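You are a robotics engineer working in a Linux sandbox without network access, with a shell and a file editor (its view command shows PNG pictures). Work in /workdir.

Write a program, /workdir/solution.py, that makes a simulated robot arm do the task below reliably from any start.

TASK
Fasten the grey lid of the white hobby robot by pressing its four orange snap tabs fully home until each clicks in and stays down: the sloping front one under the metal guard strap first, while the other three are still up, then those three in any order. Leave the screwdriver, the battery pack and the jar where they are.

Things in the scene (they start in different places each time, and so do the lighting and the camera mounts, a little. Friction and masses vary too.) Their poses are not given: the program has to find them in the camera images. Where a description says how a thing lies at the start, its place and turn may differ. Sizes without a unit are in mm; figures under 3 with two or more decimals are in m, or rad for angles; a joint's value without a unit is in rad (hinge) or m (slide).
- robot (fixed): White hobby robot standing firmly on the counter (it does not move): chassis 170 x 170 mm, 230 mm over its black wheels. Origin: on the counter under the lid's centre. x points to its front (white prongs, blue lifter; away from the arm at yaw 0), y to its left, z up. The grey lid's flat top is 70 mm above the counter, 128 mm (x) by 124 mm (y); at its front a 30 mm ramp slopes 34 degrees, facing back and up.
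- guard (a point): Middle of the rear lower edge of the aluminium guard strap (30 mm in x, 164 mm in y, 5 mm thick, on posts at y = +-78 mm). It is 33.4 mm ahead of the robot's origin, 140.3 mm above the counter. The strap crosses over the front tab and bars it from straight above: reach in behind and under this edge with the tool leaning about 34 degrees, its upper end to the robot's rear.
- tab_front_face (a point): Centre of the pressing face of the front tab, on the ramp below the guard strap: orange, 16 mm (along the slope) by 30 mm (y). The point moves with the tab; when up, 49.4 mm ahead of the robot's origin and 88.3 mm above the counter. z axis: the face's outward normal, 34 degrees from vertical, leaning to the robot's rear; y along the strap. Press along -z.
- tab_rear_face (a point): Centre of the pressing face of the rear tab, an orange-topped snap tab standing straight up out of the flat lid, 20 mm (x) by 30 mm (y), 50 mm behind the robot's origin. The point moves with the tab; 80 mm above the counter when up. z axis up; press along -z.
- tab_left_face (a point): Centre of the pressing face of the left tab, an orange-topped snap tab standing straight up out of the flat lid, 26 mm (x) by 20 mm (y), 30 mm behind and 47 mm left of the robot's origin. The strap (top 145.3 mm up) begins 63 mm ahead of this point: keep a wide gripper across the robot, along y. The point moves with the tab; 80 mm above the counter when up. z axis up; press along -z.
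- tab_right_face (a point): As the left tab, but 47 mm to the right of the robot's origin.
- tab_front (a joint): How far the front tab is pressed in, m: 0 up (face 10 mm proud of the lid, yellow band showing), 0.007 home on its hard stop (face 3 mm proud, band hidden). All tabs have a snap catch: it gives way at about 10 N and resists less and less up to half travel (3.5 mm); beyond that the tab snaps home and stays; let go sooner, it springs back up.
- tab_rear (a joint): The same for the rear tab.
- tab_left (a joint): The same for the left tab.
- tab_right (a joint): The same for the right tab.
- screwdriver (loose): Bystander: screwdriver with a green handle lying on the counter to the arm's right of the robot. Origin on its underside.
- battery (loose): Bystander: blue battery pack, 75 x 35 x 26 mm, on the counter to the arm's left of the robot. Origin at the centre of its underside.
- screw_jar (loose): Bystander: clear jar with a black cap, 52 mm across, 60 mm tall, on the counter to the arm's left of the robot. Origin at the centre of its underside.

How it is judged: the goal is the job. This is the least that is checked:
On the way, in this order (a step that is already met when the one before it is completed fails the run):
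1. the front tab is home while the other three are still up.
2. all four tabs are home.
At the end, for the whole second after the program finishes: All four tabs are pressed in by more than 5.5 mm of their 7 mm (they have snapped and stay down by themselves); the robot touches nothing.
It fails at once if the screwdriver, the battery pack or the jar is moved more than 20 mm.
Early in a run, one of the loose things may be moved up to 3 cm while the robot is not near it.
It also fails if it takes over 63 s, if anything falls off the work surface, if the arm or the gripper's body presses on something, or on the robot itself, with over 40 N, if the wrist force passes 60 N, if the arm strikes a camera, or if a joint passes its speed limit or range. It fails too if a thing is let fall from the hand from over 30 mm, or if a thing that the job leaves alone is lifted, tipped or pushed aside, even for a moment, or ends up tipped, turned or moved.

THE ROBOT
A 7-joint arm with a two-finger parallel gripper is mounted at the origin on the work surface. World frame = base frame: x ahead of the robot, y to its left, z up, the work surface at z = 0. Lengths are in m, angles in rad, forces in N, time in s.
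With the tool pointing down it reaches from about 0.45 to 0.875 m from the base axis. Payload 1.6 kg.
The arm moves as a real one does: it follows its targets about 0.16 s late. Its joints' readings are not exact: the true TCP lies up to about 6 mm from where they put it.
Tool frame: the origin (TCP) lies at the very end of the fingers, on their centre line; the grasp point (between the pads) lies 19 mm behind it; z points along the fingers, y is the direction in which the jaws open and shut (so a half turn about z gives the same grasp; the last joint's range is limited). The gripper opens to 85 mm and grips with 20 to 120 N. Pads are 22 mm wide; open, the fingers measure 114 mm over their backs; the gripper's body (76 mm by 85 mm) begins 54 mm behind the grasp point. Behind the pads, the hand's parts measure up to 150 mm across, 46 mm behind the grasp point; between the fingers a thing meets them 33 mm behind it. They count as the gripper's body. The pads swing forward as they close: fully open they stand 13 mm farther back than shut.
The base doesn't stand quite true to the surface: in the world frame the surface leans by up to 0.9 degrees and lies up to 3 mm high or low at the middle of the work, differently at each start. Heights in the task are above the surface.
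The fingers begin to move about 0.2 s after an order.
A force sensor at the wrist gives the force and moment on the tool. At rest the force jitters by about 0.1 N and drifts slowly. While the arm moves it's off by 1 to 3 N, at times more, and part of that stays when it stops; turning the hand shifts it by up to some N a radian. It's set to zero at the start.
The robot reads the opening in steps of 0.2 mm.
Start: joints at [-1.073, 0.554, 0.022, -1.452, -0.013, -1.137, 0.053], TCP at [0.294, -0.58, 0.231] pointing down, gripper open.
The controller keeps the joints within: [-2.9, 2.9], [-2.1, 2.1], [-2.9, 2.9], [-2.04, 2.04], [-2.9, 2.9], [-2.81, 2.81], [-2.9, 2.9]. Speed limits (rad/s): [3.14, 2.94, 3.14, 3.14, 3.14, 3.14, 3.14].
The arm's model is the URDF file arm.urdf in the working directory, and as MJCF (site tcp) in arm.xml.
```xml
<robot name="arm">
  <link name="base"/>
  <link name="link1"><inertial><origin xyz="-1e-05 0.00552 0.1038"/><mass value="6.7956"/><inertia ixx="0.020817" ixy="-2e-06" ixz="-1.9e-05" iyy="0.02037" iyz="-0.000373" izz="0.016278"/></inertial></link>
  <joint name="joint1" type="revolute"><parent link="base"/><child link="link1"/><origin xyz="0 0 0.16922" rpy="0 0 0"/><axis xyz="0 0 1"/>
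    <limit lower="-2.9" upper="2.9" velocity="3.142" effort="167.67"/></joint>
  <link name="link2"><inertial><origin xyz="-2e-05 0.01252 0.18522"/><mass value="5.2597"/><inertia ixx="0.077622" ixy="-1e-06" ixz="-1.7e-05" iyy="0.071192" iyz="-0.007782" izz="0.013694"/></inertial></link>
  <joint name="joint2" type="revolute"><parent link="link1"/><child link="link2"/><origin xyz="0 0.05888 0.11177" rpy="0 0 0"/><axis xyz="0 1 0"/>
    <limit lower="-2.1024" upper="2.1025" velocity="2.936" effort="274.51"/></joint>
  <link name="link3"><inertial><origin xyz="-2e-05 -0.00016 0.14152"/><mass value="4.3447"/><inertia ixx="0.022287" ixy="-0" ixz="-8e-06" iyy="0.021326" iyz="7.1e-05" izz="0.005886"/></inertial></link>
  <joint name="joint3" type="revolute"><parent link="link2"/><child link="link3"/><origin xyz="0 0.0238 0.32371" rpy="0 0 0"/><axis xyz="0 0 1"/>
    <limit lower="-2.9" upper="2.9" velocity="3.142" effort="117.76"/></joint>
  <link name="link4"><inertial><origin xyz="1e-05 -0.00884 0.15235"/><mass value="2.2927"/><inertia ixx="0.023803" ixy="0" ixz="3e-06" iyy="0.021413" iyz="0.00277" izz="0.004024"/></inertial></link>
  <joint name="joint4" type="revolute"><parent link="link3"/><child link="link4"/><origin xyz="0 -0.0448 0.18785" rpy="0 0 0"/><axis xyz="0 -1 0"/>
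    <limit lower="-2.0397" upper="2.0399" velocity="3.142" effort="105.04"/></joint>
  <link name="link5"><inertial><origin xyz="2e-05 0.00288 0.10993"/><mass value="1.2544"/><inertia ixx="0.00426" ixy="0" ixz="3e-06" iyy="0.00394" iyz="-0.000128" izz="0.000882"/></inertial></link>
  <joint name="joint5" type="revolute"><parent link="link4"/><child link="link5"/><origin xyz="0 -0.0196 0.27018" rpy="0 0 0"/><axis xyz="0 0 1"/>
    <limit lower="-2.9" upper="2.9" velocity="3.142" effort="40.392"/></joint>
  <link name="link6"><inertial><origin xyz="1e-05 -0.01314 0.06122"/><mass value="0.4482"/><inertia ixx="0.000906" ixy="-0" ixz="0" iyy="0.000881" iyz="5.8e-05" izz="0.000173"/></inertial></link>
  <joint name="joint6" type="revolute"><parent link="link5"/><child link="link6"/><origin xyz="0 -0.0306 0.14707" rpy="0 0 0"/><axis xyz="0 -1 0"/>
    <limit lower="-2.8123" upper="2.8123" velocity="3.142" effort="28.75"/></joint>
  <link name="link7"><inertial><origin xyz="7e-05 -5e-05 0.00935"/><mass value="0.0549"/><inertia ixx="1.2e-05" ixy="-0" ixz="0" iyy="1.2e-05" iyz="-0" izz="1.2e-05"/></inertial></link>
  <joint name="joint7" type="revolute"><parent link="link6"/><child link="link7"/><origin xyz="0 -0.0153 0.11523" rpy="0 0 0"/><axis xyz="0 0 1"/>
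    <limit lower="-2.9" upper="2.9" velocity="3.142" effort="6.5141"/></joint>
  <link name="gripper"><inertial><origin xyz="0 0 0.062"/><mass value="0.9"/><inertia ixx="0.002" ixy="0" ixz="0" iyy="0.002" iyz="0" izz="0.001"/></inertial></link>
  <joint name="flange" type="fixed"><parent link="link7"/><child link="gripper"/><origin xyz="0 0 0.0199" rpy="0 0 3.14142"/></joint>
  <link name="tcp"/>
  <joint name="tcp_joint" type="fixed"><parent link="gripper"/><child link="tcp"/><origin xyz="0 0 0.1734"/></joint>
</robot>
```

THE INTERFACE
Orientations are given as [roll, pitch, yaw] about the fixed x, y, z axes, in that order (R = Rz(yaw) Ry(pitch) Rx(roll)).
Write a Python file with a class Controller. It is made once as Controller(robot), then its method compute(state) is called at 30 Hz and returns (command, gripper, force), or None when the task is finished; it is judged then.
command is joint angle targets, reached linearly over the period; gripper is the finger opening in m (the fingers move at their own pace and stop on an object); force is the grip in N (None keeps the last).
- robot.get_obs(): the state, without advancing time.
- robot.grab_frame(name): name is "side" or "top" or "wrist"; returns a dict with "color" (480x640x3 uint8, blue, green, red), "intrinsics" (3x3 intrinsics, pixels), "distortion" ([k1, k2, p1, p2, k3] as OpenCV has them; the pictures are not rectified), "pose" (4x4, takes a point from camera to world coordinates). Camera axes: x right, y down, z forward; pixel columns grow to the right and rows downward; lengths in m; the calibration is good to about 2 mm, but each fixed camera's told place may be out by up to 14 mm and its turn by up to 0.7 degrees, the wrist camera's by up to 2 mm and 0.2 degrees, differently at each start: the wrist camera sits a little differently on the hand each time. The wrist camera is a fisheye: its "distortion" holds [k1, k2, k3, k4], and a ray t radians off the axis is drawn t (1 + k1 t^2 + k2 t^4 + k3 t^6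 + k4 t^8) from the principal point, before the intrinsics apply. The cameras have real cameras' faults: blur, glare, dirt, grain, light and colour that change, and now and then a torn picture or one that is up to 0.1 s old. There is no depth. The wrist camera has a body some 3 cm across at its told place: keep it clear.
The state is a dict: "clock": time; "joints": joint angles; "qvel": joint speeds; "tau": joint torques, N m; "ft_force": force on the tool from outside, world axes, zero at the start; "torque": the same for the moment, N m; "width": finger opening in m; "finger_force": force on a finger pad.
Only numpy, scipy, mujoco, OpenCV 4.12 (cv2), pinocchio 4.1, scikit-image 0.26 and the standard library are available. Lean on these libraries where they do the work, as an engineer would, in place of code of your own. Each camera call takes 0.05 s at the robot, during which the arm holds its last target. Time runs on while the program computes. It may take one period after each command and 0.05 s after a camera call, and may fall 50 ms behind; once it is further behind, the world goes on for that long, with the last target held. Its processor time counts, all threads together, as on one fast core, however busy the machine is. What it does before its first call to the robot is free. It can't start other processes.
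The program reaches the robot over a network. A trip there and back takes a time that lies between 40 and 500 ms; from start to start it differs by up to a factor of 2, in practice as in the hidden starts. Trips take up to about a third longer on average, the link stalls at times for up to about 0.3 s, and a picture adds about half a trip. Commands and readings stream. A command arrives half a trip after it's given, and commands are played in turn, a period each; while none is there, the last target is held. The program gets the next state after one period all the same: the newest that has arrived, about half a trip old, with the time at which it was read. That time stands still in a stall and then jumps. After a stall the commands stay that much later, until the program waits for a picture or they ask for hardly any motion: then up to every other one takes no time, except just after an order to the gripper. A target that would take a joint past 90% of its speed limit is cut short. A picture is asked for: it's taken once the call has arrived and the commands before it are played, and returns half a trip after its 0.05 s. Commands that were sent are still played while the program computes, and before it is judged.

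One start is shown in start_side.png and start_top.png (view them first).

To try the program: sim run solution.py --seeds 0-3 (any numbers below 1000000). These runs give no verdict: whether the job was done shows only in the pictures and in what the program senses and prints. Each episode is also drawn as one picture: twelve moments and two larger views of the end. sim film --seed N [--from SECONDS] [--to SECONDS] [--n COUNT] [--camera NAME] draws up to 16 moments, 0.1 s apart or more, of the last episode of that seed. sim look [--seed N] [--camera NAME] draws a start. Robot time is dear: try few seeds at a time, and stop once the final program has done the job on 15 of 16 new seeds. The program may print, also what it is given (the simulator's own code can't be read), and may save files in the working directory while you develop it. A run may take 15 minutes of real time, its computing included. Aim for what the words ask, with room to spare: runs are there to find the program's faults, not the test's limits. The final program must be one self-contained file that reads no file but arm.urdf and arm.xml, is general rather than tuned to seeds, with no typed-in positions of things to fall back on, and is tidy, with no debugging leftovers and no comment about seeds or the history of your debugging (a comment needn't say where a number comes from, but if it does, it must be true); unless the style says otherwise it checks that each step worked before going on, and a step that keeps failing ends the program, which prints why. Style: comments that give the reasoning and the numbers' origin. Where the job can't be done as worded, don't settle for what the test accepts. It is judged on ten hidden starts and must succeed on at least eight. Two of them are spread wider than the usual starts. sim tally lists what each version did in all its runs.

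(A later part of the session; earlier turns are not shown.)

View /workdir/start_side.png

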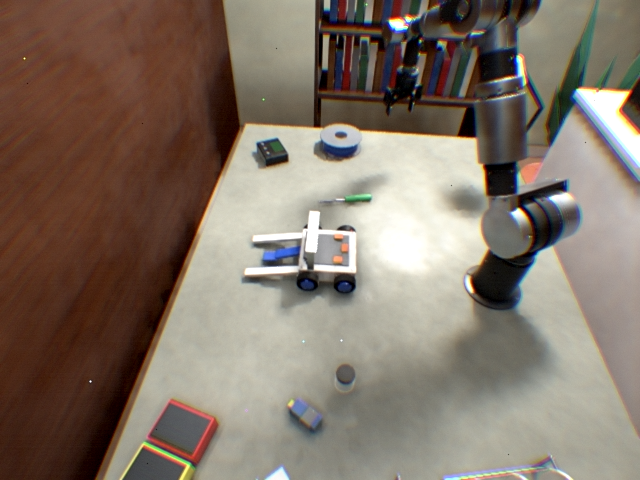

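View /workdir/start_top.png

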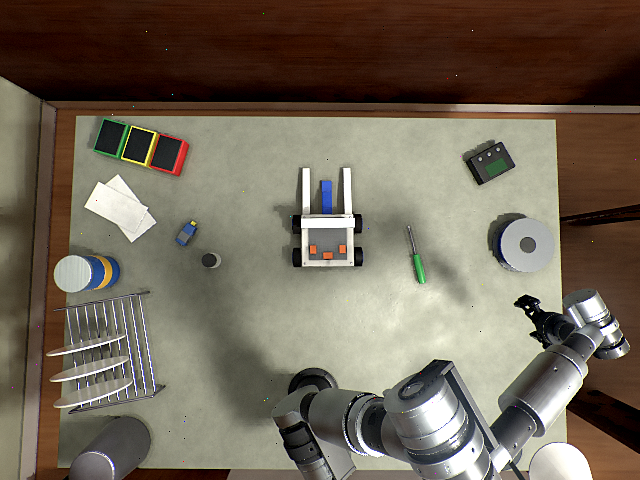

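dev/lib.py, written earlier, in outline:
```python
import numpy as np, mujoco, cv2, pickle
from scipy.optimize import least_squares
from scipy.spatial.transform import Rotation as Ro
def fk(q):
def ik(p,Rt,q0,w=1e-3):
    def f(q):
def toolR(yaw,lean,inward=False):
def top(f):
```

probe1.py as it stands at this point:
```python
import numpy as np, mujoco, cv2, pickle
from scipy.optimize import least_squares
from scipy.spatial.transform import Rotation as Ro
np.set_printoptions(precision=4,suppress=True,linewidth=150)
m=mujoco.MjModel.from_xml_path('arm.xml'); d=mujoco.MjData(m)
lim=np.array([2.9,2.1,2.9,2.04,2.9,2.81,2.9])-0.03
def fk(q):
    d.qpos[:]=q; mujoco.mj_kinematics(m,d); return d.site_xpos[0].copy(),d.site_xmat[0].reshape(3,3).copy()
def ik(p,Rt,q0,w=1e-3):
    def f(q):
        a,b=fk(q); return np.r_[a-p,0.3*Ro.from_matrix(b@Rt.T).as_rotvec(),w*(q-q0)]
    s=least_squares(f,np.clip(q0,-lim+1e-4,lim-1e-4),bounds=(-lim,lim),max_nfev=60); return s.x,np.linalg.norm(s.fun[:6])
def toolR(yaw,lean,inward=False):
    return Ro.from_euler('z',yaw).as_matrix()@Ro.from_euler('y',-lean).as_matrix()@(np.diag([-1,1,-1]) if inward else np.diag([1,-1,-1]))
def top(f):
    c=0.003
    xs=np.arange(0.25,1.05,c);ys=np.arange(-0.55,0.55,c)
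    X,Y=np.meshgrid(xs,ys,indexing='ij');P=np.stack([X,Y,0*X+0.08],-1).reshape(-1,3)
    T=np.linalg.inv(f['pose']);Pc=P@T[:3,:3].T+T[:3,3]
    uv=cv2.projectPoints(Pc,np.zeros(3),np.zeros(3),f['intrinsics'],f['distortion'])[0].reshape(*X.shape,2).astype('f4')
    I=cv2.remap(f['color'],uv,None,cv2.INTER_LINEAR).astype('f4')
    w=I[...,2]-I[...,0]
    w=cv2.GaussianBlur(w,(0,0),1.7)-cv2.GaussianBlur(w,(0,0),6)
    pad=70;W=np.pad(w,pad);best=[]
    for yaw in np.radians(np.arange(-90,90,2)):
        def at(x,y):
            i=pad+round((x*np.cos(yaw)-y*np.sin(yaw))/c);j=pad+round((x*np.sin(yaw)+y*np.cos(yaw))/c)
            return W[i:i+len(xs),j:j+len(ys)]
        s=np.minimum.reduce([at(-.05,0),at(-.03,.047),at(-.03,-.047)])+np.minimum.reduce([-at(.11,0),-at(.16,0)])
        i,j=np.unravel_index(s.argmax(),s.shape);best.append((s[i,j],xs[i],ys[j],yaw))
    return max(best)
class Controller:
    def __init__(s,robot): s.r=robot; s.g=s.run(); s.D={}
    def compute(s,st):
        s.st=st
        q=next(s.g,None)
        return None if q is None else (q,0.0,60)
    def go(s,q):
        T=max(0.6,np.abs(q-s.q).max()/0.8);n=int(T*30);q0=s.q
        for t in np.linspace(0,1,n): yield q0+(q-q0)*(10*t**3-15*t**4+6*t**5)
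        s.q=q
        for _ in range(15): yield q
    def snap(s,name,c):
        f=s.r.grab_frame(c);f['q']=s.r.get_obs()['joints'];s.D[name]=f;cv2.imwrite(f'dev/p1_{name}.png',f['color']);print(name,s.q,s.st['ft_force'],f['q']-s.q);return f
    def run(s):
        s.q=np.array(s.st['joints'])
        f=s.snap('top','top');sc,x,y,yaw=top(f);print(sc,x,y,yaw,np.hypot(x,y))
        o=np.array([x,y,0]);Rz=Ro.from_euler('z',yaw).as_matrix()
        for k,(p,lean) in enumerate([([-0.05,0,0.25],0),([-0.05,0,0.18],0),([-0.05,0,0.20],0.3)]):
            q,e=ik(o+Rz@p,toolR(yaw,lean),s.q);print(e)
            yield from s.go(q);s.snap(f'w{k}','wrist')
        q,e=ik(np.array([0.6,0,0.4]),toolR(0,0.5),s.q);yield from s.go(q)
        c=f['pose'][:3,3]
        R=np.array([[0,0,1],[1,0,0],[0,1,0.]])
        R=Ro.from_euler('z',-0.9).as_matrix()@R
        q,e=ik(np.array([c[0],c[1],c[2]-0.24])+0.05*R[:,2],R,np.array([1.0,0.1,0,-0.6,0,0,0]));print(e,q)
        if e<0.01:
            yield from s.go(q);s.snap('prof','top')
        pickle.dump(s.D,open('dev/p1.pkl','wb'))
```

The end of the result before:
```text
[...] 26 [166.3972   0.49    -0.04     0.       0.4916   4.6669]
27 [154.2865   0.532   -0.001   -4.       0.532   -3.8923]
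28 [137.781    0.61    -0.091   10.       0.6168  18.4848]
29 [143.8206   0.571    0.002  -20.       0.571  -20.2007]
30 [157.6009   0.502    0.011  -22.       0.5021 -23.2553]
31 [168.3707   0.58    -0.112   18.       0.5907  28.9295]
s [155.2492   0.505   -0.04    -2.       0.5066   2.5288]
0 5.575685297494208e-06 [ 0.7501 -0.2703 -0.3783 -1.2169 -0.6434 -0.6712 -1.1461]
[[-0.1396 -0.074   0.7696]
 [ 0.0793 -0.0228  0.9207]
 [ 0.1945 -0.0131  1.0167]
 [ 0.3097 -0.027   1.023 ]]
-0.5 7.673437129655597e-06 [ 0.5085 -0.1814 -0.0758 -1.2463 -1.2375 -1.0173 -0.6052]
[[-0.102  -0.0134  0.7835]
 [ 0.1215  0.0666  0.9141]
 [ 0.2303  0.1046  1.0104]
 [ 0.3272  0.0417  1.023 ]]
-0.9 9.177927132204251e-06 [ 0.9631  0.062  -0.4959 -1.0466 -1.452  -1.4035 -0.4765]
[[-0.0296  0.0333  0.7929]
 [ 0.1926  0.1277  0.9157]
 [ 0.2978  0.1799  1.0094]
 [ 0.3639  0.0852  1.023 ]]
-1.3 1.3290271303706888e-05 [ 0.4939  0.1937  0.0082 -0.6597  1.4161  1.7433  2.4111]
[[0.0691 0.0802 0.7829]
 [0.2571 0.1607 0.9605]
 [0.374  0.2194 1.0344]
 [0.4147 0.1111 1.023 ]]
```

```bash
cd /workdir; sed -i "s/from_euler('z',-0.9)/from_euler('z',-0.5)/" probe1.py; sim run probe1.py --seeds 26; python -c "
import cv2,numpy as np
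I=[cv2.imread(f'dev/p1_{n}.png') for n in ['w0','w1','w2','prof']]
cv2.imwrite('m.png',cv2.resize(np.vstack([np.hstack(I[:2]),np.hstack(I[2:])]),None,fx=1.5,fy=1.5,interpolation=cv2.INTER_CUBIC))"
```

View /workdir/m.png

```text
seed 26: ran (10.45 s, 0.11 s of it while the program computed)
  peaks (forces smoothed over 0.04 s; joint_speed as a share of its limit): {'wrist_N': 4.47, 'joint_speed': 0.49}
  printed:
    top [-1.0728  0.5537  0.0225 -1.4515 -0.0129 -1.1366  0.0528] [0. 0. 0.] [ 0. -0.  0.  0. -0.  0. -0.]
    155.16843 0.5170000000000002 -0.0009999999999995568 0.0 0.5170009671170841
    4.263364882900108e-06
    w0 [-0.3525  0.1577  0.4775 -1.9961 -0.0855 -1.0069  0.1659] [ 0.0914 -0.0557  0.0093] [-0.002   0.0013 -0.0005  0.0004  0.0001 -0.0001 -0.    ]
    1.3963101647389309e-05
    w1 [-0.0058  0.2977  0.0767 -2.01   -0.0303 -0.835   0.0881] [-0.1143  0.227  -0.0196] [-0.0014 -0.0008  0.0006  0.0001 -0.0003 -0.      0.0001]
    6.0220083822871376e-05
    w2 [ 0.8021  0.4671 -0.9348 -2.01    0.6732 -0.6303 -0.5314] [-0.0612  0.2619  0.0231] [-0.0011 -0.0002  0.0003 -0.0002 -0.     -0.     -0.    ]
    7.752068592447282e-06 [ 0.6123 -0.1175 -0.1511 -1.1809 -1.2589 -1.039  -0.597 ]
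    prof [ 0.6123 -0.1175 -0.1511 -1.1809 -1.2589 -1.039  -0.597 ] [ 0.1464 -0.2333 -0.1654] [ 0.      0.0003 -0.0001 -0.0001  0.     -0.      0.    ]
seed 26 drawn, picture: /workdir/pics/film_2_26.png
1 run
```

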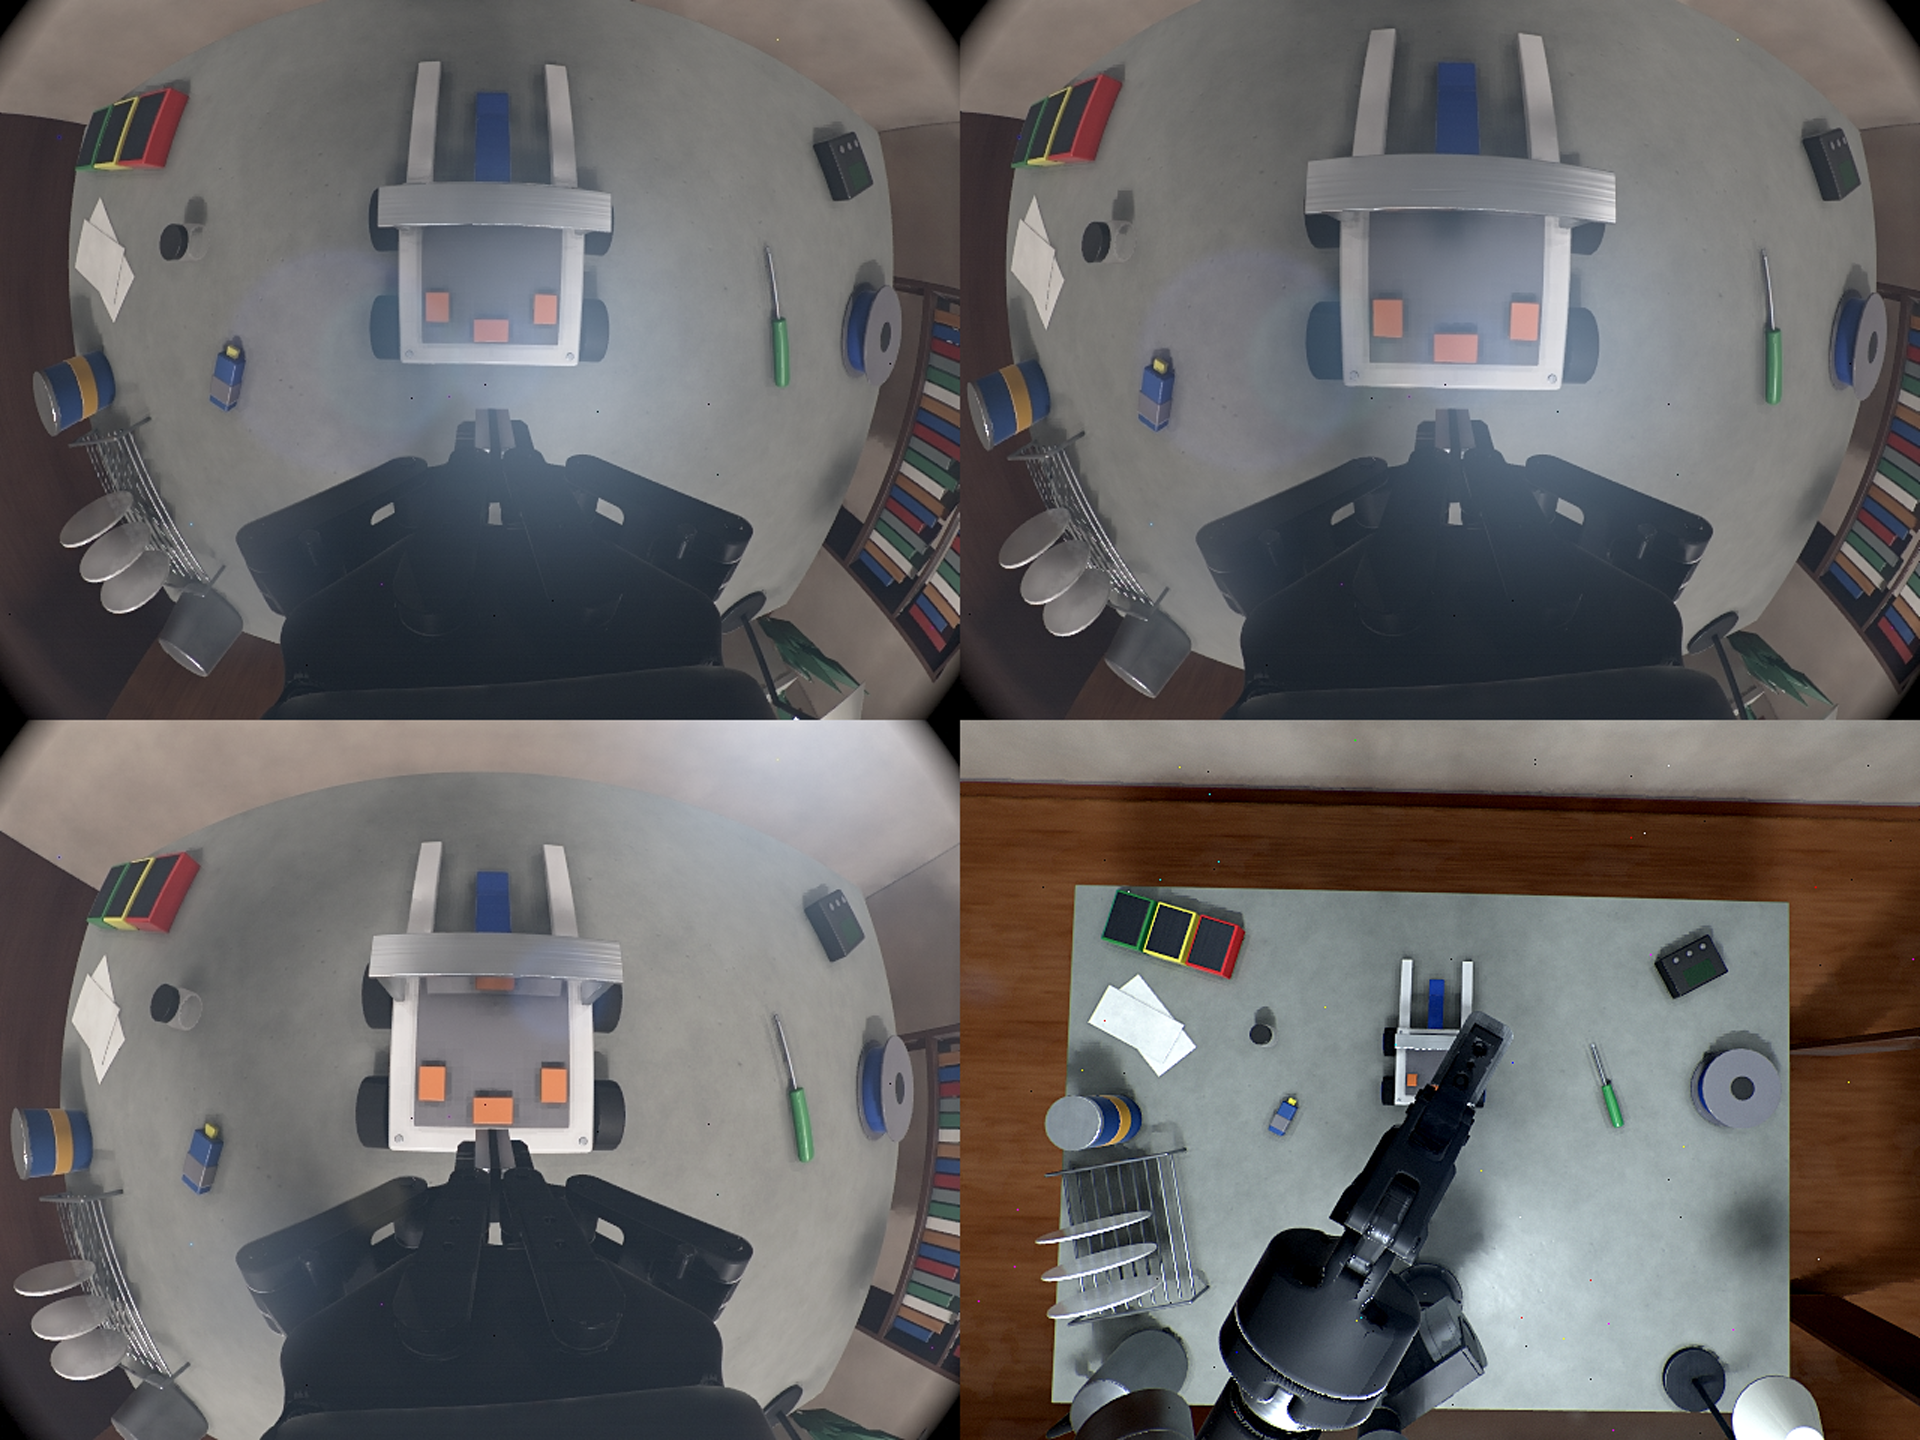

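```bash
cd /workdir; cat > dev/prof.py <<'E'
import sys;sys.path.insert(0,'dev')
from lib import *
D=pickle.load(open('dev/p1.pkl','rb'));f=D['prof'];p,R=fk(f['q']);print(R)
s=8
zs=np.arange(20,-150,-1/s)/1e3;xs=np.arange(-60,60,1/s)/1e3
X,Z=np.meshgrid(xs,zs,indexing='ij');y=0.012*np.sign(R[2,1])
P=np.stack([X,0*X+y,Z],-1).reshape(-1,3)@R.T+p
T=np.linalg.inv(f['pose']);Pc=P@T[:3,:3].T+T[:3,3]
uv=cv2.projectPoints(Pc,np.zeros(3),np.zeros(3),f['intrinsics'],f['distortion'])[0].reshape(*X.shape,2).astype('f4')
I=cv2.remap(f['color'],uv,None,cv2.INTER_CUBIC);I=(255*(I/255.)**0.55).astype('u1')
for k in range(0,I.shape[1],10*s): I[:,k]=(0,255,255)
for k in range(0,I.shape[0],10*s): I[k]=(0,255,255)
cv2.imwrite('m.png',I)
E
python dev/prof.py
```

View /workdir/m.png

```text
[[ 0.4795  0.0003  0.8775]
 [ 0.8775  0.0001 -0.4795]
 [-0.0003  1.     -0.0002]]
```

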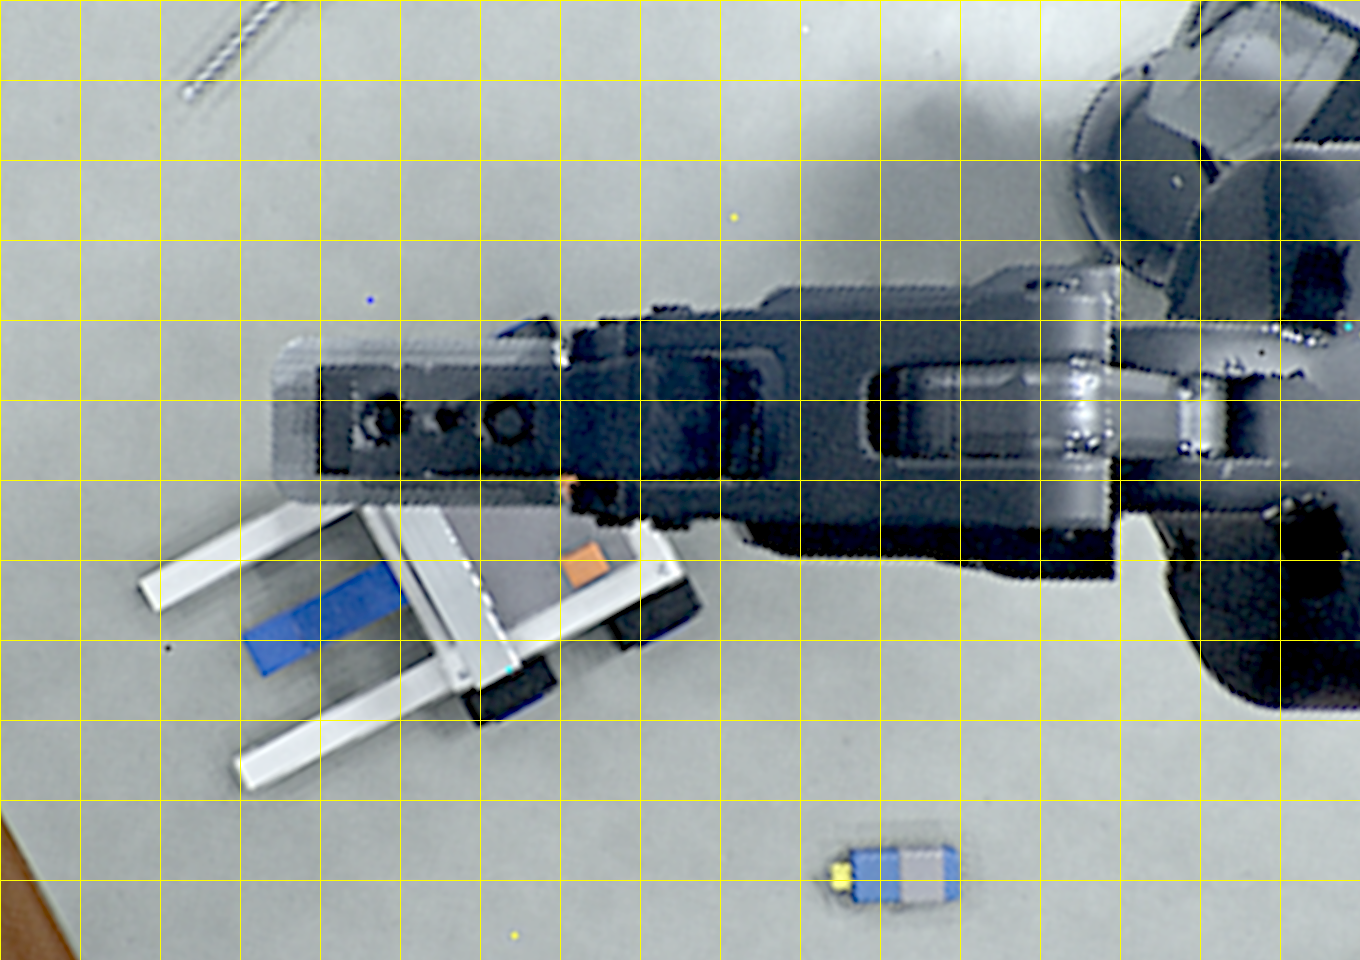

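```bash
cd /workdir; cat > dev/reach2.py <<'E'
import sys;sys.path.insert(0,'dev')
from lib import *
from scipy.optimize import minimize
np.set_printoptions(precision=2)
lim=np.array([2.9,2.1,2.9,2.04,2.9,2.81,2.9])-0.02
rng=np.random.default_rng(0)
u=np.array([.829,0,.559]);n=np.array([-.559,0,.829])
for lean,sh in [(34,-.005),(29,-.010),(24,-.014)]:
 for side in [0,10,-10,20,-20]:
  out={}
  for sg in [1,-1]:
    Rt=Ro.from_rotvec(u*np.radians(side)).as_matrix()@toolR(0,np.radians(lean))
    def c(x):
        a,b=fk(x[:7]);return np.r_[a-(np.array([x[7]+.0494,0,.0883])+sh*u+.003*n),Ro.from_matrix(b@Rt.T).as_rotvec()]
    x0=np.r_[sg*0.73,1.14,-1.23*sg,-2,2.05*sg,-.94,-1.55*sg,0.55]
    s=minimize(lambda x:x[7],x0,constraints={'type':'eq','fun':c},bounds=[(-l,l) for l in lim]+[(0.3,1)],method='SLSQP')
    print(lean,side,sg,round(s.x[7],3),s.x[:7],s.success)
E
python dev/reach2.py
```

```text
34 0 1 0.528 [ 0.77  1.26 -1.37 -2.02  1.99 -1.1  -1.43] True
34 0 -1 0.65 [-0.24  0.61  0.17 -2.02 -2.88 -0.07  2.74] True
34 10 1 0.522 [ 0.63  1.25 -1.34 -2.02  2.   -1.33 -1.56] True
34 10 -1 0.666 [-0.59  0.66  0.52 -2.02 -2.88 -0.02  2.57] True
34 -10 1 0.521 [ 0.9   1.3  -1.38 -2.02  1.94 -0.89 -1.27] True
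34 -10 -1 0.622 [ 0.18  0.64 -0.26 -2.02 -2.82 -0.1   2.88] True
34 20 1 0.506 [ 0.49  1.27 -1.33 -2.02  1.98 -1.57 -1.67] True
34 20 -1 0.506 [ 0.49  1.27 -1.33 -2.02  1.98 -1.57 -1.67] True
34 -20 1 0.503 [ 1.04  1.36 -1.39 -2.02  1.82 -0.71 -1.04] True
34 -20 -1 0.595 [ 0.56  0.76 -0.62 -2.02 -2.59 -0.07  2.88] True
29 0 1 0.506 [ 0.78  1.24 -1.37 -2.02  1.87 -1.11 -1.38] True
29 0 -1 0.506 [ 0.78  1.24 -1.37 -2.02  1.87 -1.11 -1.38] True
29 10 1 0.5 [ 0.64  1.24 -1.36 -2.02  1.9  -1.33 -1.53] True
29 10 -1 0.5 [ 0.64  1.24 -1.36 -2.02  1.9  -1.33 -1.53] True
29 -10 1 0.5 [ 0.91  1.28 -1.38 -2.02  1.81 -0.91 -1.19] True
29 -10 -1 0.598 [ 0.22  0.63 -0.32 -2.02 -2.81  0.02  2.88] True
29 20 1 0.484 [ 0.5   1.27 -1.35 -2.02  1.89 -1.58 -1.66] True
29 20 -1 0.484 [ 0.5   1.27 -1.35 -2.02  1.89 -1.58 -1.66] True
29 -20 1 0.483 [ 1.04  1.36 -1.41 -2.02  1.69 -0.77 -0.95] True
29 -20 -1 0.483 [ 1.04  1.36 -1.41 -2.02  1.69 -0.77 -0.95] True
24 0 1 0.482 [ 0.79  1.24 -1.39 -2.02  1.77 -1.13 -1.32] True
24 0 -1 0.482 [ 0.79  1.24 -1.39 -2.02  1.77 -1.13 -1.32] True
24 10 1 0.477 [ 0.65  1.24 -1.38 -2.02  1.8  -1.35 -1.49] True
24 10 -1 0.477 [ 0.65  1.24 -1.38 -2.02  1.8  -1.35 -1.49] True
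24 -10 1 0.477 [ 0.92  1.28 -1.4  -2.02  1.7  -0.96 -1.12] True
24 -10 -1 0.477 [ 0.92  1.28 -1.4  -2.02  1.7  -0.96 -1.12] True
24 20 1 0.461 [ 0.51  1.27 -1.37 -2.02  1.8  -1.59 -1.65] True
24 20 -1 0.461 [ 0.51  1.27 -1.37 -2.02  1.8  -1.59 -1.65] True
24 -20 1 0.461 [ 1.05  1.39 -1.44 -2.02  1.6  -0.86 -0.88] True
24 -20 -1 0.461 [ 1.05  1.39 -1.44 -2.02  1.6  -0.86 -0.88] True
```

```bash
cd /workdir; python -c "
import cv2,numpy as np
a=cv2.imread('dev/p1_w1.png')[180:320,255:405];b=cv2.imread('dev/p1_w2.png')[160:300,255:405]
def w(a):
    x=a[...,2].astype(float)-a[...,0];return cv2.cvtColor(np.clip(x*1.3+50,0,255).astype('u1'),8)
cv2.imwrite('m.png',cv2.resize(np.vstack([np.hstack([a,b]),np.hstack([w(a),w(b)])]),None,fx=5,fy=5,interpolation=cv2.INTER_NEAREST))"
```

View /workdir/m.png

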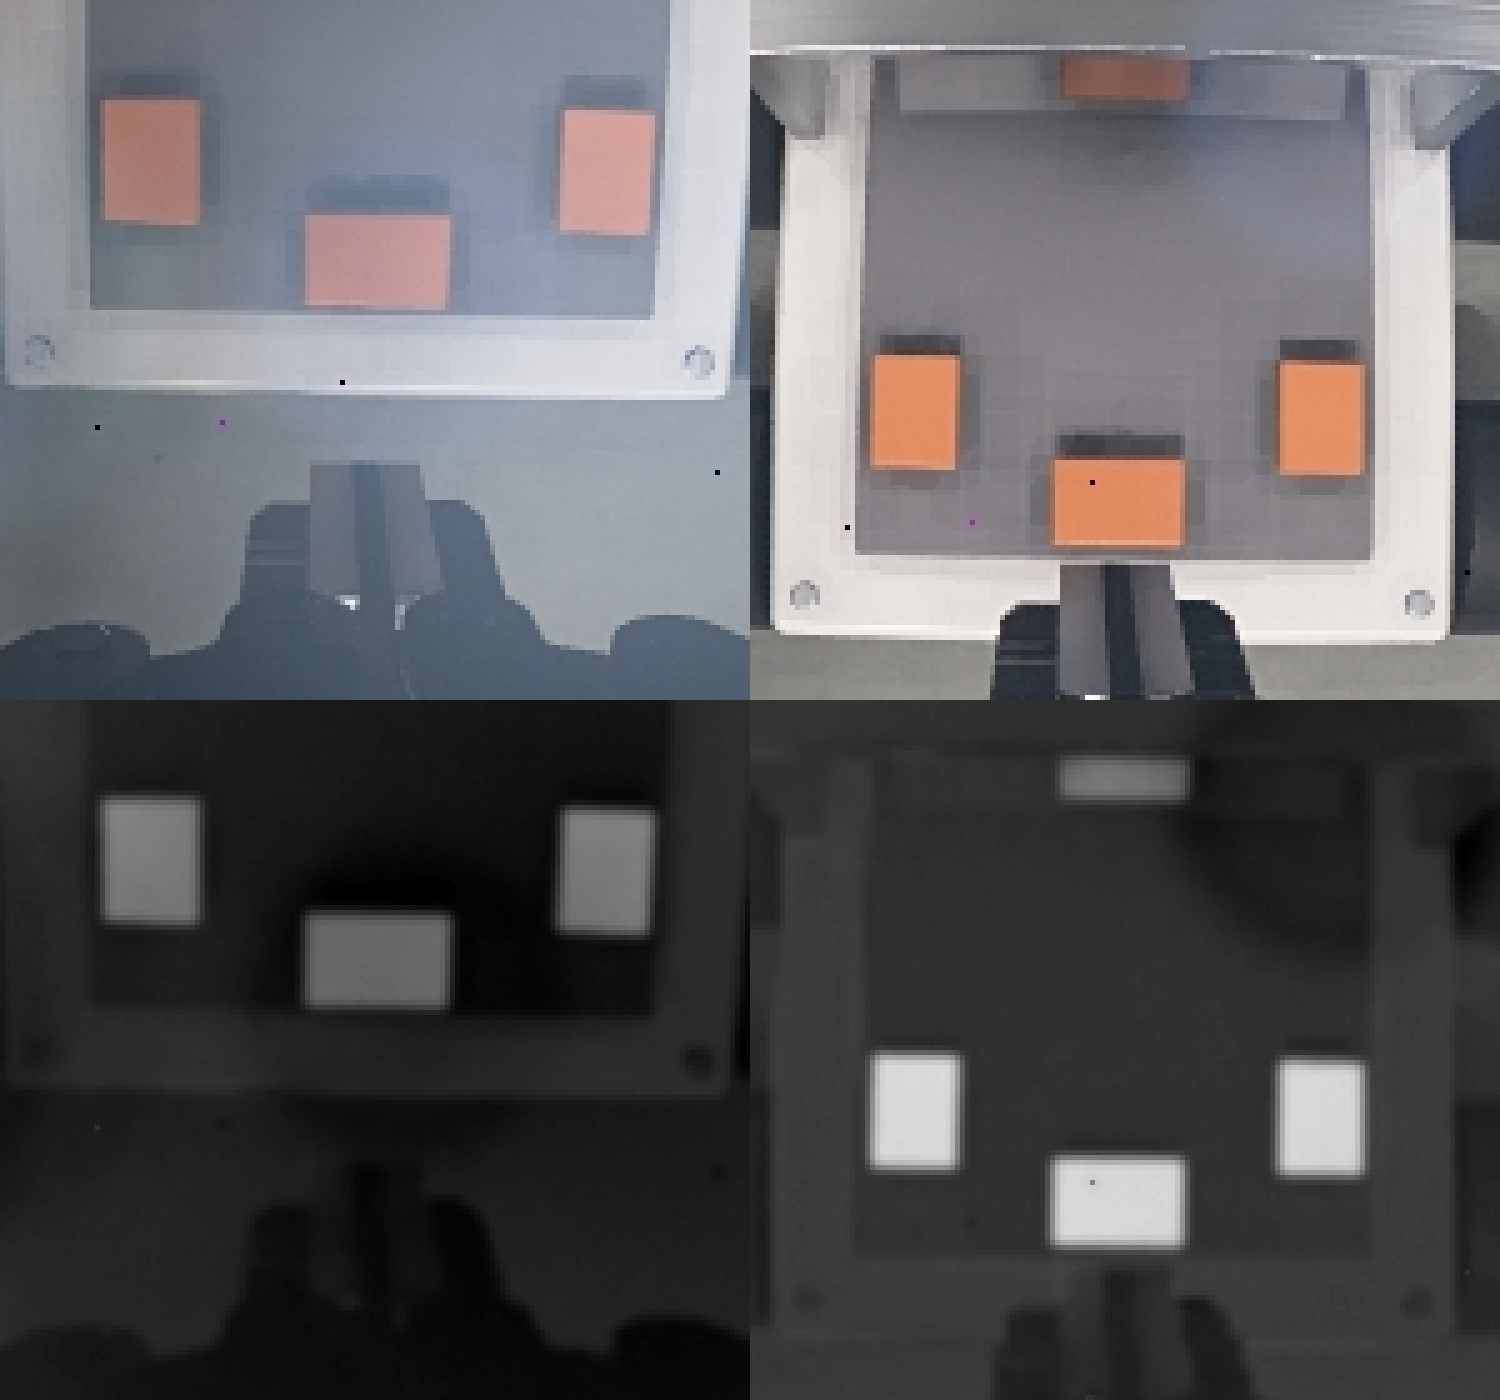

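```bash
cd /workdir; cat > solution.py <<'E'
"""Fasten the hobby robot's lid."""
from collections import namedtuple

import cv2
import mujoco
import numpy as np
from scipy.optimize import least_squares
from scipy.spatial.transform import Rotation

cv2.setNumThreads(1)
DT = 1 / 30


class Failure(Exception):
    """A step did not work and the program cannot go on."""


def transform(position, rotation=np.eye(3)):
    T = np.eye(4)
    T[:3, :3], T[:3, 3] = rotation, position
    return T


def apply(T, points):
    return points @ T[:3, :3].T + T[:3, 3]


def turn(axis, angle):
    return Rotation.from_euler(axis, angle).as_matrix()


Tab = namedtuple("Tab", "name frame size")
RAMP = np.radians(34)
FRONT = Tab("front", transform([0.0494, 0, 0.0883], turn("y", -RAMP)), (0.016, 0.030))
FLAT_Z = 0.080
FLAT = (Tab("left", transform([-0.030, 0.047, FLAT_Z]), (0.026, 0.020)),
        Tab("rear", transform([-0.050, 0, FLAT_Z]), (0.020, 0.030)),
        Tab("right", transform([-0.030, -0.047, FLAT_Z]), (0.026, 0.020)))
TRAVEL = 0.007
LIFTER = ((0.11, 0), (0.16, 0))
PAD_HALF = (0.011, 0.007)


def project(frame, points):
    local = apply(np.linalg.inv(frame["pose"]), points).reshape(-1, 1, 3)
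    fisheye = len(frame["distortion"]) == 4
    draw = cv2.fisheye.projectPoints if fisheye else cv2.projectPoints
    pixels = draw(local, np.zeros(3), np.zeros(3), np.asarray(frame["intrinsics"], float),
                  np.asarray(frame["distortion"], float))[0]
    return pixels.reshape(points.shape[:-1] + (2,))


def sample(image, frame, points):
    return cv2.remap(image, project(frame, points).astype(np.float32), None, cv2.INTER_LINEAR)


def warmth(frame):
    color = frame["color"].astype(np.float32)
    return color[..., 2] - color[..., 0]


def search(frame, xs, ys, yaws):
    cell = xs[1] - xs[0]
    margin = int(np.max(LIFTER) / cell) + 2
    gx, gy = (v[0] + cell * np.arange(-margin, len(v) + margin) for v in (xs, ys))
    X, Y = np.meshgrid(gx, gy, indexing="ij")
    plan = sample(warmth(frame), frame, np.dstack([X, Y, np.full_like(X, FLAT_Z)]))
    plan = cv2.GaussianBlur(plan, (0, 0), 0.005 / cell) - cv2.GaussianBlur(plan, (0, 0), 0.018 / cell)

    def under(point, R):
        i, j = margin + np.rint(R @ point / cell).astype(int)
        return plan[i:i + len(xs), j:j + len(ys)]

    best = (-np.inf, None)
    for yaw in yaws:
        R = turn("z", yaw)
        orange = np.minimum.reduce([under(tab.frame[:2, 3], R[:2, :2]) for tab in FLAT])
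        blue = np.minimum.reduce([-under(point, R[:2, :2]) for point in LIFTER])
        score = orange + np.minimum(blue, orange) if len(xs) > 100 else 2 * orange
        i, j = np.unravel_index(score.argmax(), score.shape)
        if score[i, j] > best[0]:
            best = (score[i, j], transform([xs[i], ys[j], 0], R))
    return best


def outline(tab, depth=0.0):
    points, normals = [], []
    for axis in (0, 1):
        for sign in (-1, 1):
            for along in np.linspace(-0.3, 0.3, 4):
                point, normal = np.array([0, 0, -depth]), np.zeros(3)
                point[axis], point[1 - axis] = sign * tab.size[axis] / 2, along * tab.size[1 - axis]
                normal[axis] = sign
                points.append(point)
                normals.append(normal)
    return apply(tab.frame, np.array(points)), np.array(normals) @ tab.frame[:3, :3].T


def fit_tabs(frame, pose, depths):
    points, normals = (np.vstack(part) for part in zip(*(outline(tab, depths.get(tab.name, 0.0)) for tab in (*FLAT, FRONT))))
    image = cv2.GaussianBlur(warmth(frame), (0, 0), 0.7)
    yaw = np.arctan2(pose[1, 0], pose[0, 0])

    def to_pose(x):
        return transform(x[:3], Rotation.from_euler("xyz", x[3:6]).as_matrix())

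    x = np.r_[pose[:3, 3], 0, 0, yaw, 0]
    for reach in (0.005, 0.003):
        steps = np.linspace(-reach, reach, 41)
        lines = apply(to_pose(x), points[:, None] + steps[:, None] * normals[:, None])
        fall = -np.gradient(sample(image, frame, lines), axis=1)
        weight = np.clip(fall - 0.5 * fall.max(axis=1, keepdims=True), 0, None) + 1e-9
        offset = weight @ steps / weight.sum(axis=1)
        seen = project(frame, apply(to_pose(x), points + offset[:, None] * normals))
        across = project(frame, lines[:, -1]) - project(frame, lines[:, 0])
        across /= np.linalg.norm(across, axis=1, keepdims=True)

        def misfit(x):
            return np.sum((project(frame, apply(to_pose(x), points)) - seen) * across, axis=1) + x[6]

        x = least_squares(lambda x: np.r_[misfit(x), x[3:5] * 60], x, loss="cauchy", f_scale=0.5,
                          x_scale=[1e-3] * 3 + [1e-2] * 3 + [1], max_nfev=25).x
    return to_pose(x), (np.abs(misfit(x)) < 1.0).reshape(4, -1).mean(axis=1), np.median(np.abs(misfit(x))), x


class Arm:
    SWIVEL = -1.37
    FREE = [0, 1, 3, 4, 5, 6]

    def __init__(self):
        self.model = mujoco.MjModel.from_xml_path("arm.xml")
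        self.data = mujoco.MjData(self.model)
        self.site = self.model.site("tcp").id
        self.limit = self.model.jnt_range[:, 1] - 0.02

    def fk(self, q):
        self.data.qpos[:] = q
        mujoco.mj_kinematics(self.model, self.data)
        return transform(self.data.site_xpos[self.site], self.data.site_xmat[self.site].reshape(3, 3))

    def ik(self, goal, q):
        q, J = np.array(q, float), np.zeros((6, 7))
        for _ in range(30):
            T = self.fk(q)
            error = np.r_[goal[:3, 3] - T[:3, 3], Rotation.from_matrix(goal[:3, :3] @ T[:3, :3].T).as_rotvec()]
            if np.abs(error).max() < 1e-5:
                return q if np.all(np.abs(q) <= self.limit) else None
            mujoco.mj_comPos(self.model, self.data)
            mujoco.mj_jacSite(self.model, self.data, J[:3], J[3:], self.site)
            step = np.linalg.lstsq(J[:, self.FREE], error, rcond=1e-4)[0]
            q[self.FREE] += step / max(1, np.abs(step).max() / 0.3)
        return None

    def posture(self, goal):
        bearing = np.arctan2(goal[1, 3], goal[0, 3])
        heading = np.arctan2(goal[1, 0], goal[0, 0])
        return self.ik(goal, [bearing + 0.7, 1.0, self.SWIVEL, -1.8, 1.3, -1.3, bearing - heading - 0.8])

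    def line(self, q, goal, fractions):
        start = self.fk(q)
        swing = Rotation.from_matrix(goal[:3, :3] @ start[:3, :3].T).as_rotvec()
        path = []
        for f in fractions:
            q = self.ik(transform(start[:3, 3] + f * (goal[:3, 3] - start[:3, 3]),
                                  Rotation.from_rotvec(f * swing).as_matrix() @ start[:3, :3]), q)
            if q is None:
                return None
            path.append(q)
        return np.array(path)


DOWN = np.diag([1.0, -1.0, -1.0])


def hand(x, y, z, lean=0.0):
    return transform([x, y, z], turn("y", -np.radians(lean)) @ DOWN)


def front_touch(lean, shift, roll):
    R = turn("x", np.radians(roll)) @ turn("y", RAMP - np.radians(lean)) @ DOWN
    corners = np.array([[a * PAD_HALF[0], b * PAD_HALF[1], 0] for a in (-1, 1) for b in (-1, 1)]) @ R.T
    return FRONT.frame @ transform([shift, 0, -corners[:, 2].min()], R)


FAR_LOOK = hand(-0.085, 0, 0.22, 4)
NEAR_LOOK = hand(-0.085, 0, 0.15, 6)
FRONT_STANCES = [(38, -0.004, 0), (34, -0.006, 0), (31, -0.008, 0), (28, -0.011, 0), (25, -0.0135, 0)]
STANDOFF = 0.006
E
cat > dev/t2.py <<'E'
import sys,time;sys.path.insert(0,'.')
from solution import *
import pickle
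np.set_printoptions(precision=4,suppress=True,linewidth=150)
D=pickle.load(open('dev/p1.pkl','rb'));A=Arm()
t=time.time();sc,P=search(D['top'],np.arange(.3,.9,.003),np.arange(-.5,.5,.003),np.radians(np.arange(-90,90,2)));print(sc,P[:3,3],time.time()-t)
for k in ['w0','w1','w2']:
    f=D[k];t=time.time();g=np.arange(-.045,.046,.002)
    sc,Q=search(f,P[0,3]+g,P[1,3]+g,np.radians(np.arange(-10,11,2)))
    r=fit_tabs(f,Q,{});print(sc,Q[:3,3],r[1:],time.time()-t)
    T=A.fk(f['q']);print(project(f,apply(T,np.array([[.011,0,0]]))),(np.linalg.inv(T)@f['pose'])[:3,3])
for R in [.46,.48,.5,.52,.55,.6,.7,.78]:
  for yaw in [-70,-50,-25,0,25,50,70]:
    P=transform([R,0,0],turn('z',np.radians(yaw)))
    q0=A.posture(P@FAR_LOOK)
    if q0 is None: print(R,yaw,'nolook');continue
    p=A.line(q0,P@NEAR_LOOK,np.linspace(0,1,5))
    if p is None: print(R,yaw,'nolook2');continue
    res=None
    for st in FRONT_STANCES:
        G=P@front_touch(*st);G[:3,3]+=STANDOFF*(P@FRONT.frame)[:3,2]
        p2=A.line(p[-1],G,np.linspace(0,1,12))
        if p2 is not None: res=(st[0],p2[-1].round(2),np.abs(p2[-1]-p[-1]).max().round(2));break
    fl=[A.line(p[-1],P@t.frame@transform([0,0,0],DOWN),np.linspace(0,1,8)) is not None for t in FLAT]
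    print(R,yaw,q0.round(2),res,all(fl))
E
python dev/t2.py
```

```text
153.39453 [ 0.516 -0.002  0.   ] 0.07170486450195312
73.4782 [ 0.527 -0.017  0.   ] (array([1.    , 1.    , 1.    , 0.5625]), np.float64(0.09022553073681398), array([ 0.5258, -0.01  , -0.0065, -0.0005,  0.0008, -0.0201, -0.0269])) 0.021561622619628906
[[324.8868 266.7584]] [ 0.0657 -0.0038 -0.1427]
87.454704 [ 0.527 -0.017  0.   ] (array([1.    , 1.    , 1.    , 0.3125]), np.float64(0.29712516387513244), array([ 0.533 , -0.003 ,  0.0009,  0.1118, -0.0744, -0.0469,  0.0127])) 0.027453899383544922
[[325.3142 266.7039]] [ 0.0656 -0.0041 -0.1426]
174.3095 [ 0.527 -0.009  0.   ] (array([1.  , 1.  , 1.  , 0.75]), np.float64(0.08858302129989887), array([ 0.5267, -0.0089, -0.006 , -0.0003, -0.001 , -0.0167,  0.0143])) 0.014550209045410156
[[325.1241 266.6748]] [ 0.0656 -0.0039 -0.1426]
0.46 -70 [ 1.08  0.9  -1.37 -1.81  0.88 -1.21  0.68] (38, array([ 1.09,  1.42, -1.37, -1.95,  1.16, -0.73,  0.57]), np.float64(0.43)) True
0.46 -50 [ 1.11  0.83 -1.37 -1.89  0.86 -1.15  0.31] (28, array([ 1.  ,  1.29, -1.37, -2.01,  1.45, -0.79, -0.11]), np.float64(0.37)) True
0.46 -25 nolook2
0.46 0 nolook2
0.46 25 nolook2
0.46 50 [ 0.7   0.82 -1.37 -1.88  0.94 -1.24 -1.87] (28, array([ 0.57,  1.25, -1.37, -2.01,  1.72, -1.58, -2.3 ]), np.float64(0.55)) True
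0.46 70 [ 0.61  0.89 -1.37 -1.8   0.98 -1.32 -2.25] (38, array([ 0.42,  1.35, -1.37, -1.94,  1.71, -1.91, -2.68]), np.float64(0.57)) True
0.48 -70 [ 1.04  0.93 -1.37 -1.76  0.91 -1.24  0.67] (38, array([ 1.06,  1.43, -1.37, -1.91,  1.14, -0.74,  0.59]), np.float64(0.44)) True
0.48 -50 [ 1.07  0.87 -1.37 -1.84  0.89 -1.18  0.29] (38, array([ 1.06,  1.37, -1.37, -2.01,  1.51, -0.64, -0.07]), np.float64(0.48)) True
0.48 -25 [ 1.05  0.8  -1.37 -1.91  0.87 -1.12 -0.21] (25, array([ 0.89,  1.23, -1.37, -2.01,  1.65, -0.91, -0.76]), np.float64(0.53)) True
0.48 0 nolook2
0.48 25 [ 0.81  0.79 -1.37 -1.91  0.92 -1.18 -1.34] (25, array([ 0.68,  1.21, -1.37, -2.01,  1.77, -1.33, -1.82]), np.float64(0.59)) True
0.48 50 [ 0.67  0.86 -1.37 -1.83  0.97 -1.27 -1.87] (38, array([ 0.48,  1.31, -1.37, -2.01,  1.88, -1.77, -2.38]), np.float64(0.68)) True
0.48 70 [ 0.59  0.92 -1.37 -1.75  1.   -1.34 -2.24] (38, array([ 0.42,  1.35, -1.37, -1.89,  1.73, -1.9 , -2.63]), np.float64(0.55)) True
0.5 -70 [ 1.    0.96 -1.37 -1.71  0.93 -1.27  0.66] (38, array([ 1.03,  1.43, -1.37, -1.86,  1.12, -0.76,  0.62]), np.float64(0.45)) True
0.5 -50 [ 1.03  0.9  -1.37 -1.79  0.91 -1.21  0.28] (38, array([ 1.04,  1.37, -1.37, -1.97,  1.49, -0.65, -0.04]), np.float64(0.5)) True
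0.5 -25 [ 1.    0.84 -1.37 -1.87  0.9  -1.16 -0.23] (28, array([ 0.89,  1.25, -1.37, -1.99,  1.7 , -0.88, -0.77]), np.float64(0.57)) True
0.5 0 [ 0.91  0.81 -1.37 -1.9   0.92 -1.16 -0.78] (25, array([ 0.78,  1.22, -1.37, -1.99,  1.76, -1.1 , -1.31]), np.float64(0.6)) True
0.5 25 [ 0.78  0.83 -1.37 -1.87  0.95 -1.21 -1.34] (28, array([ 0.66,  1.23, -1.37, -2.  ,  1.83, -1.35, -1.83]), np.float64(0.64)) True
0.5 50 [ 0.65  0.89 -1.37 -1.79  0.99 -1.3  -1.86] (38, array([ 0.48,  1.32, -1.37, -1.97,  1.89, -1.75, -2.33]), np.float64(0.69)) True
0.5 70 [ 0.57  0.95 -1.37 -1.71  1.02 -1.37 -2.23] (38, array([ 0.42,  1.36, -1.37, -1.84,  1.75, -1.89, -2.59]), np.float64(0.55)) True
0.52 -70 [ 0.96  0.98 -1.37 -1.66  0.95 -1.3   0.66] (38, array([ 1.  ,  1.44, -1.37, -1.81,  1.1 , -0.77,  0.64]), np.float64(0.46)) True
0.52 -50 [ 0.99  0.93 -1.37 -1.75  0.93 -1.24  0.27] (38, array([ 1.01,  1.38, -1.37, -1.92,  1.46, -0.66, -0.  ]), np.float64(0.52)) True
0.52 -25 [ 0.97  0.88 -1.37 -1.82  0.93 -1.19 -0.25] (34, array([ 0.91,  1.28, -1.37, -2.  ,  1.83, -0.82, -0.83]), np.float64(0.69)) True
0.52 0 [ 0.88  0.85 -1.37 -1.85  0.95 -1.19 -0.79] (31, array([ 0.77,  1.24, -1.37, -2.01,  1.91, -1.1 , -1.39]), np.float64(0.73)) True
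0.52 25 [ 0.75  0.87 -1.37 -1.82  0.98 -1.24 -1.34] (34, array([ 0.63,  1.27, -1.37, -2.  ,  1.96, -1.42, -1.89]), np.float64(0.75)) True
0.52 50 [ 0.63  0.93 -1.37 -1.74  1.01 -1.33 -1.85] (38, array([ 0.48,  1.33, -1.37, -1.92,  1.9 , -1.74, -2.29]), np.float64(0.69)) True
0.52 70 [ 0.55  0.98 -1.37 -1.66  1.04 -1.4  -2.21] (38, array([ 0.42,  1.36, -1.37, -1.79,  1.77, -1.89, -2.54]), np.float64(0.56)) True
0.55 -70 [ 0.91  1.02 -1.37 -1.59  0.97 -1.33  0.66] (38, array([ 0.96,  1.45, -1.37, -1.74,  1.07, -0.79,  0.68]), np.float64(0.48)) True
0.55 -50 [ 0.93  0.98 -1.37 -1.68  0.96 -1.28  0.26] (38, array([ 0.97,  1.4 , -1.37, -1.85,  1.42, -0.67,  0.05]), np.float64(0.54)) True
0.55 -25 [ 0.91  0.92 -1.37 -1.75  0.96 -1.23 -0.26] (38, array([ 0.9 ,  1.32, -1.37, -1.97,  1.91, -0.78, -0.85]), np.float64(0.75)) True
0.55 0 [ 0.83  0.9  -1.37 -1.78  0.98 -1.24 -0.8 ] (38, array([ 0.76,  1.28, -1.37, -2.02,  2.09, -1.11, -1.47]), np.float64(0.89)) True
0.55 25 [ 0.71  0.92 -1.37 -1.75  1.01 -1.29 -1.34] (38, array([ 0.6 ,  1.3 , -1.37, -1.97,  2.05, -1.46, -1.89]), np.float64(0.83)) True
0.55 50 [ 0.6   0.97 -1.37 -1.67  1.04 -1.37 -1.83] (38, array([ 0.47,  1.34, -1.37, -1.85,  1.92, -1.72, -2.23]), np.float64(0.69)) True
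0.55 70 [ 0.52  1.02 -1.37 -1.58  1.07 -1.43 -2.18] (38, array([ 0.41,  1.37, -1.37, -1.72,  1.8 , -1.88, -2.47]), np.float64(0.57)) True
0.6 -70 [ 0.82  1.08 -1.37 -1.46  1.01 -1.39  0.67] (38, array([ 0.89,  1.46, -1.37, -1.61,  1.03, -0.82,  0.74]), np.float64(0.49)) True
0.6 -50 [ 0.85  1.04 -1.37 -1.55  1.01 -1.34  0.27] (38, array([ 0.91,  1.42, -1.37, -1.73,  1.36, -0.69,  0.13]), np.float64(0.57)) True
0.6 -25 [ 0.83  1.   -1.37 -1.63  1.01 -1.3  -0.25] (38, array([ 0.85,  1.34, -1.37, -1.84,  1.85, -0.77, -0.74]), np.float64(0.66)) True
0.6 0 [ 0.76  0.98 -1.37 -1.66  1.03 -1.31 -0.79] (38, array([ 0.73,  1.31, -1.37, -1.89,  2.06, -1.08, -1.38]), np.float64(0.84)) True
0.6 25 [ 0.65  0.99 -1.37 -1.63  1.06 -1.35 -1.31] (38, array([ 0.58,  1.32, -1.37, -1.85,  2.05, -1.42, -1.79]), np.float64(0.8)) True
0.6 50 [ 0.54  1.03 -1.37 -1.55  1.09 -1.43 -1.79] (38, array([ 0.46,  1.35, -1.37, -1.72,  1.95, -1.69, -2.13]), np.float64(0.69)) True
0.6 70 [ 0.47  1.07 -1.37 -1.45  1.11 -1.49 -2.13] (38, array([ 0.39,  1.38, -1.37, -1.59,  1.84, -1.86, -2.37]), np.float64(0.58)) True
0.7 -70 [ 0.66  1.18 -1.37 -1.17  1.09 -1.5   0.75] (38, array([ 0.75,  1.49, -1.37, -1.34,  0.95, -0.9 ,  0.87]), np.float64(0.5)) True
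0.7 -50 [ 0.69  1.15 -1.37 -1.28  1.08 -1.45  0.34] (38, array([ 0.78,  1.45, -1.37, -1.46,  1.24, -0.74,  0.31]), np.float64(0.61)) True
0.7 -25 [ 0.68  1.11 -1.37 -1.37  1.09 -1.42 -0.19] (38, array([ 0.74,  1.4 , -1.37, -1.58,  1.72, -0.77, -0.53]), np.float64(0.56)) True
0.7 0 [ 0.62  1.1  -1.37 -1.4   1.11 -1.42 -0.71] (38, array([ 0.64,  1.36, -1.37, -1.63,  2.  , -1.03, -1.19]), np.float64(0.74)) True
0.7 25 [ 0.53  1.11 -1.37 -1.36  1.14 -1.46 -1.21] (38, array([ 0.52,  1.37, -1.37, -1.59,  2.05, -1.35, -1.62]), np.float64(0.76)) True
0.7 50 [ 0.43  1.14 -1.37 -1.27  1.17 -1.53 -1.66] (38, array([ 0.4 ,  1.39, -1.37, -1.46,  1.99, -1.63, -1.94]), np.float64(0.69)) True
0.7 70 [ 0.36  1.17 -1.37 -1.17  1.19 -1.58 -1.99] (38, array([ 0.32,  1.42, -1.37, -1.31,  1.91, -1.81, -2.17]), np.float64(0.6)) True
0.78 -70 [ 0.52  1.25 -1.37 -0.9   1.14 -1.58  0.86] (38, array([ 0.62,  1.51, -1.37, -1.09,  0.88, -0.99,  0.98]), np.float64(0.49)) True
0.78 -50 [ 0.55  1.22 -1.37 -1.02  1.14 -1.53  0.44] (38, array([ 0.66,  1.48, -1.37, -1.23,  1.14, -0.79,  0.46]), np.float64(0.63)) True
0.78 -25 [ 0.55  1.19 -1.37 -1.13  1.15 -1.5  -0.1 ] (38, array([ 0.65,  1.43, -1.37, -1.36,  1.61, -0.77, -0.35]), np.float64(0.62)) True
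0.78 0 [ 0.5   1.18 -1.37 -1.16  1.17 -1.5  -0.61] (38, array([ 0.56,  1.4 , -1.37, -1.41,  1.93, -0.99, -1.03]), np.float64(0.65)) True
0.78 25 [ 0.42  1.18 -1.37 -1.12  1.2  -1.54 -1.1 ] (38, array([ 0.44,  1.4 , -1.37, -1.36,  2.03, -1.29, -1.47]), np.float64(0.72)) True
0.78 50 [ 0.32  1.21 -1.37 -1.02  1.23 -1.59 -1.53] (38, array([ 0.32,  1.42, -1.37, -1.22,  2.01, -1.57, -1.79]), np.float64(0.68)) True
0.78 70 [ 0.25  1.24 -1.37 -0.89  1.26 -1.65 -1.84] (38, array([ 0.23,  1.45, -1.37, -1.06,  1.96, -1.75, -2.  ]), np.float64(0.61)) True
```

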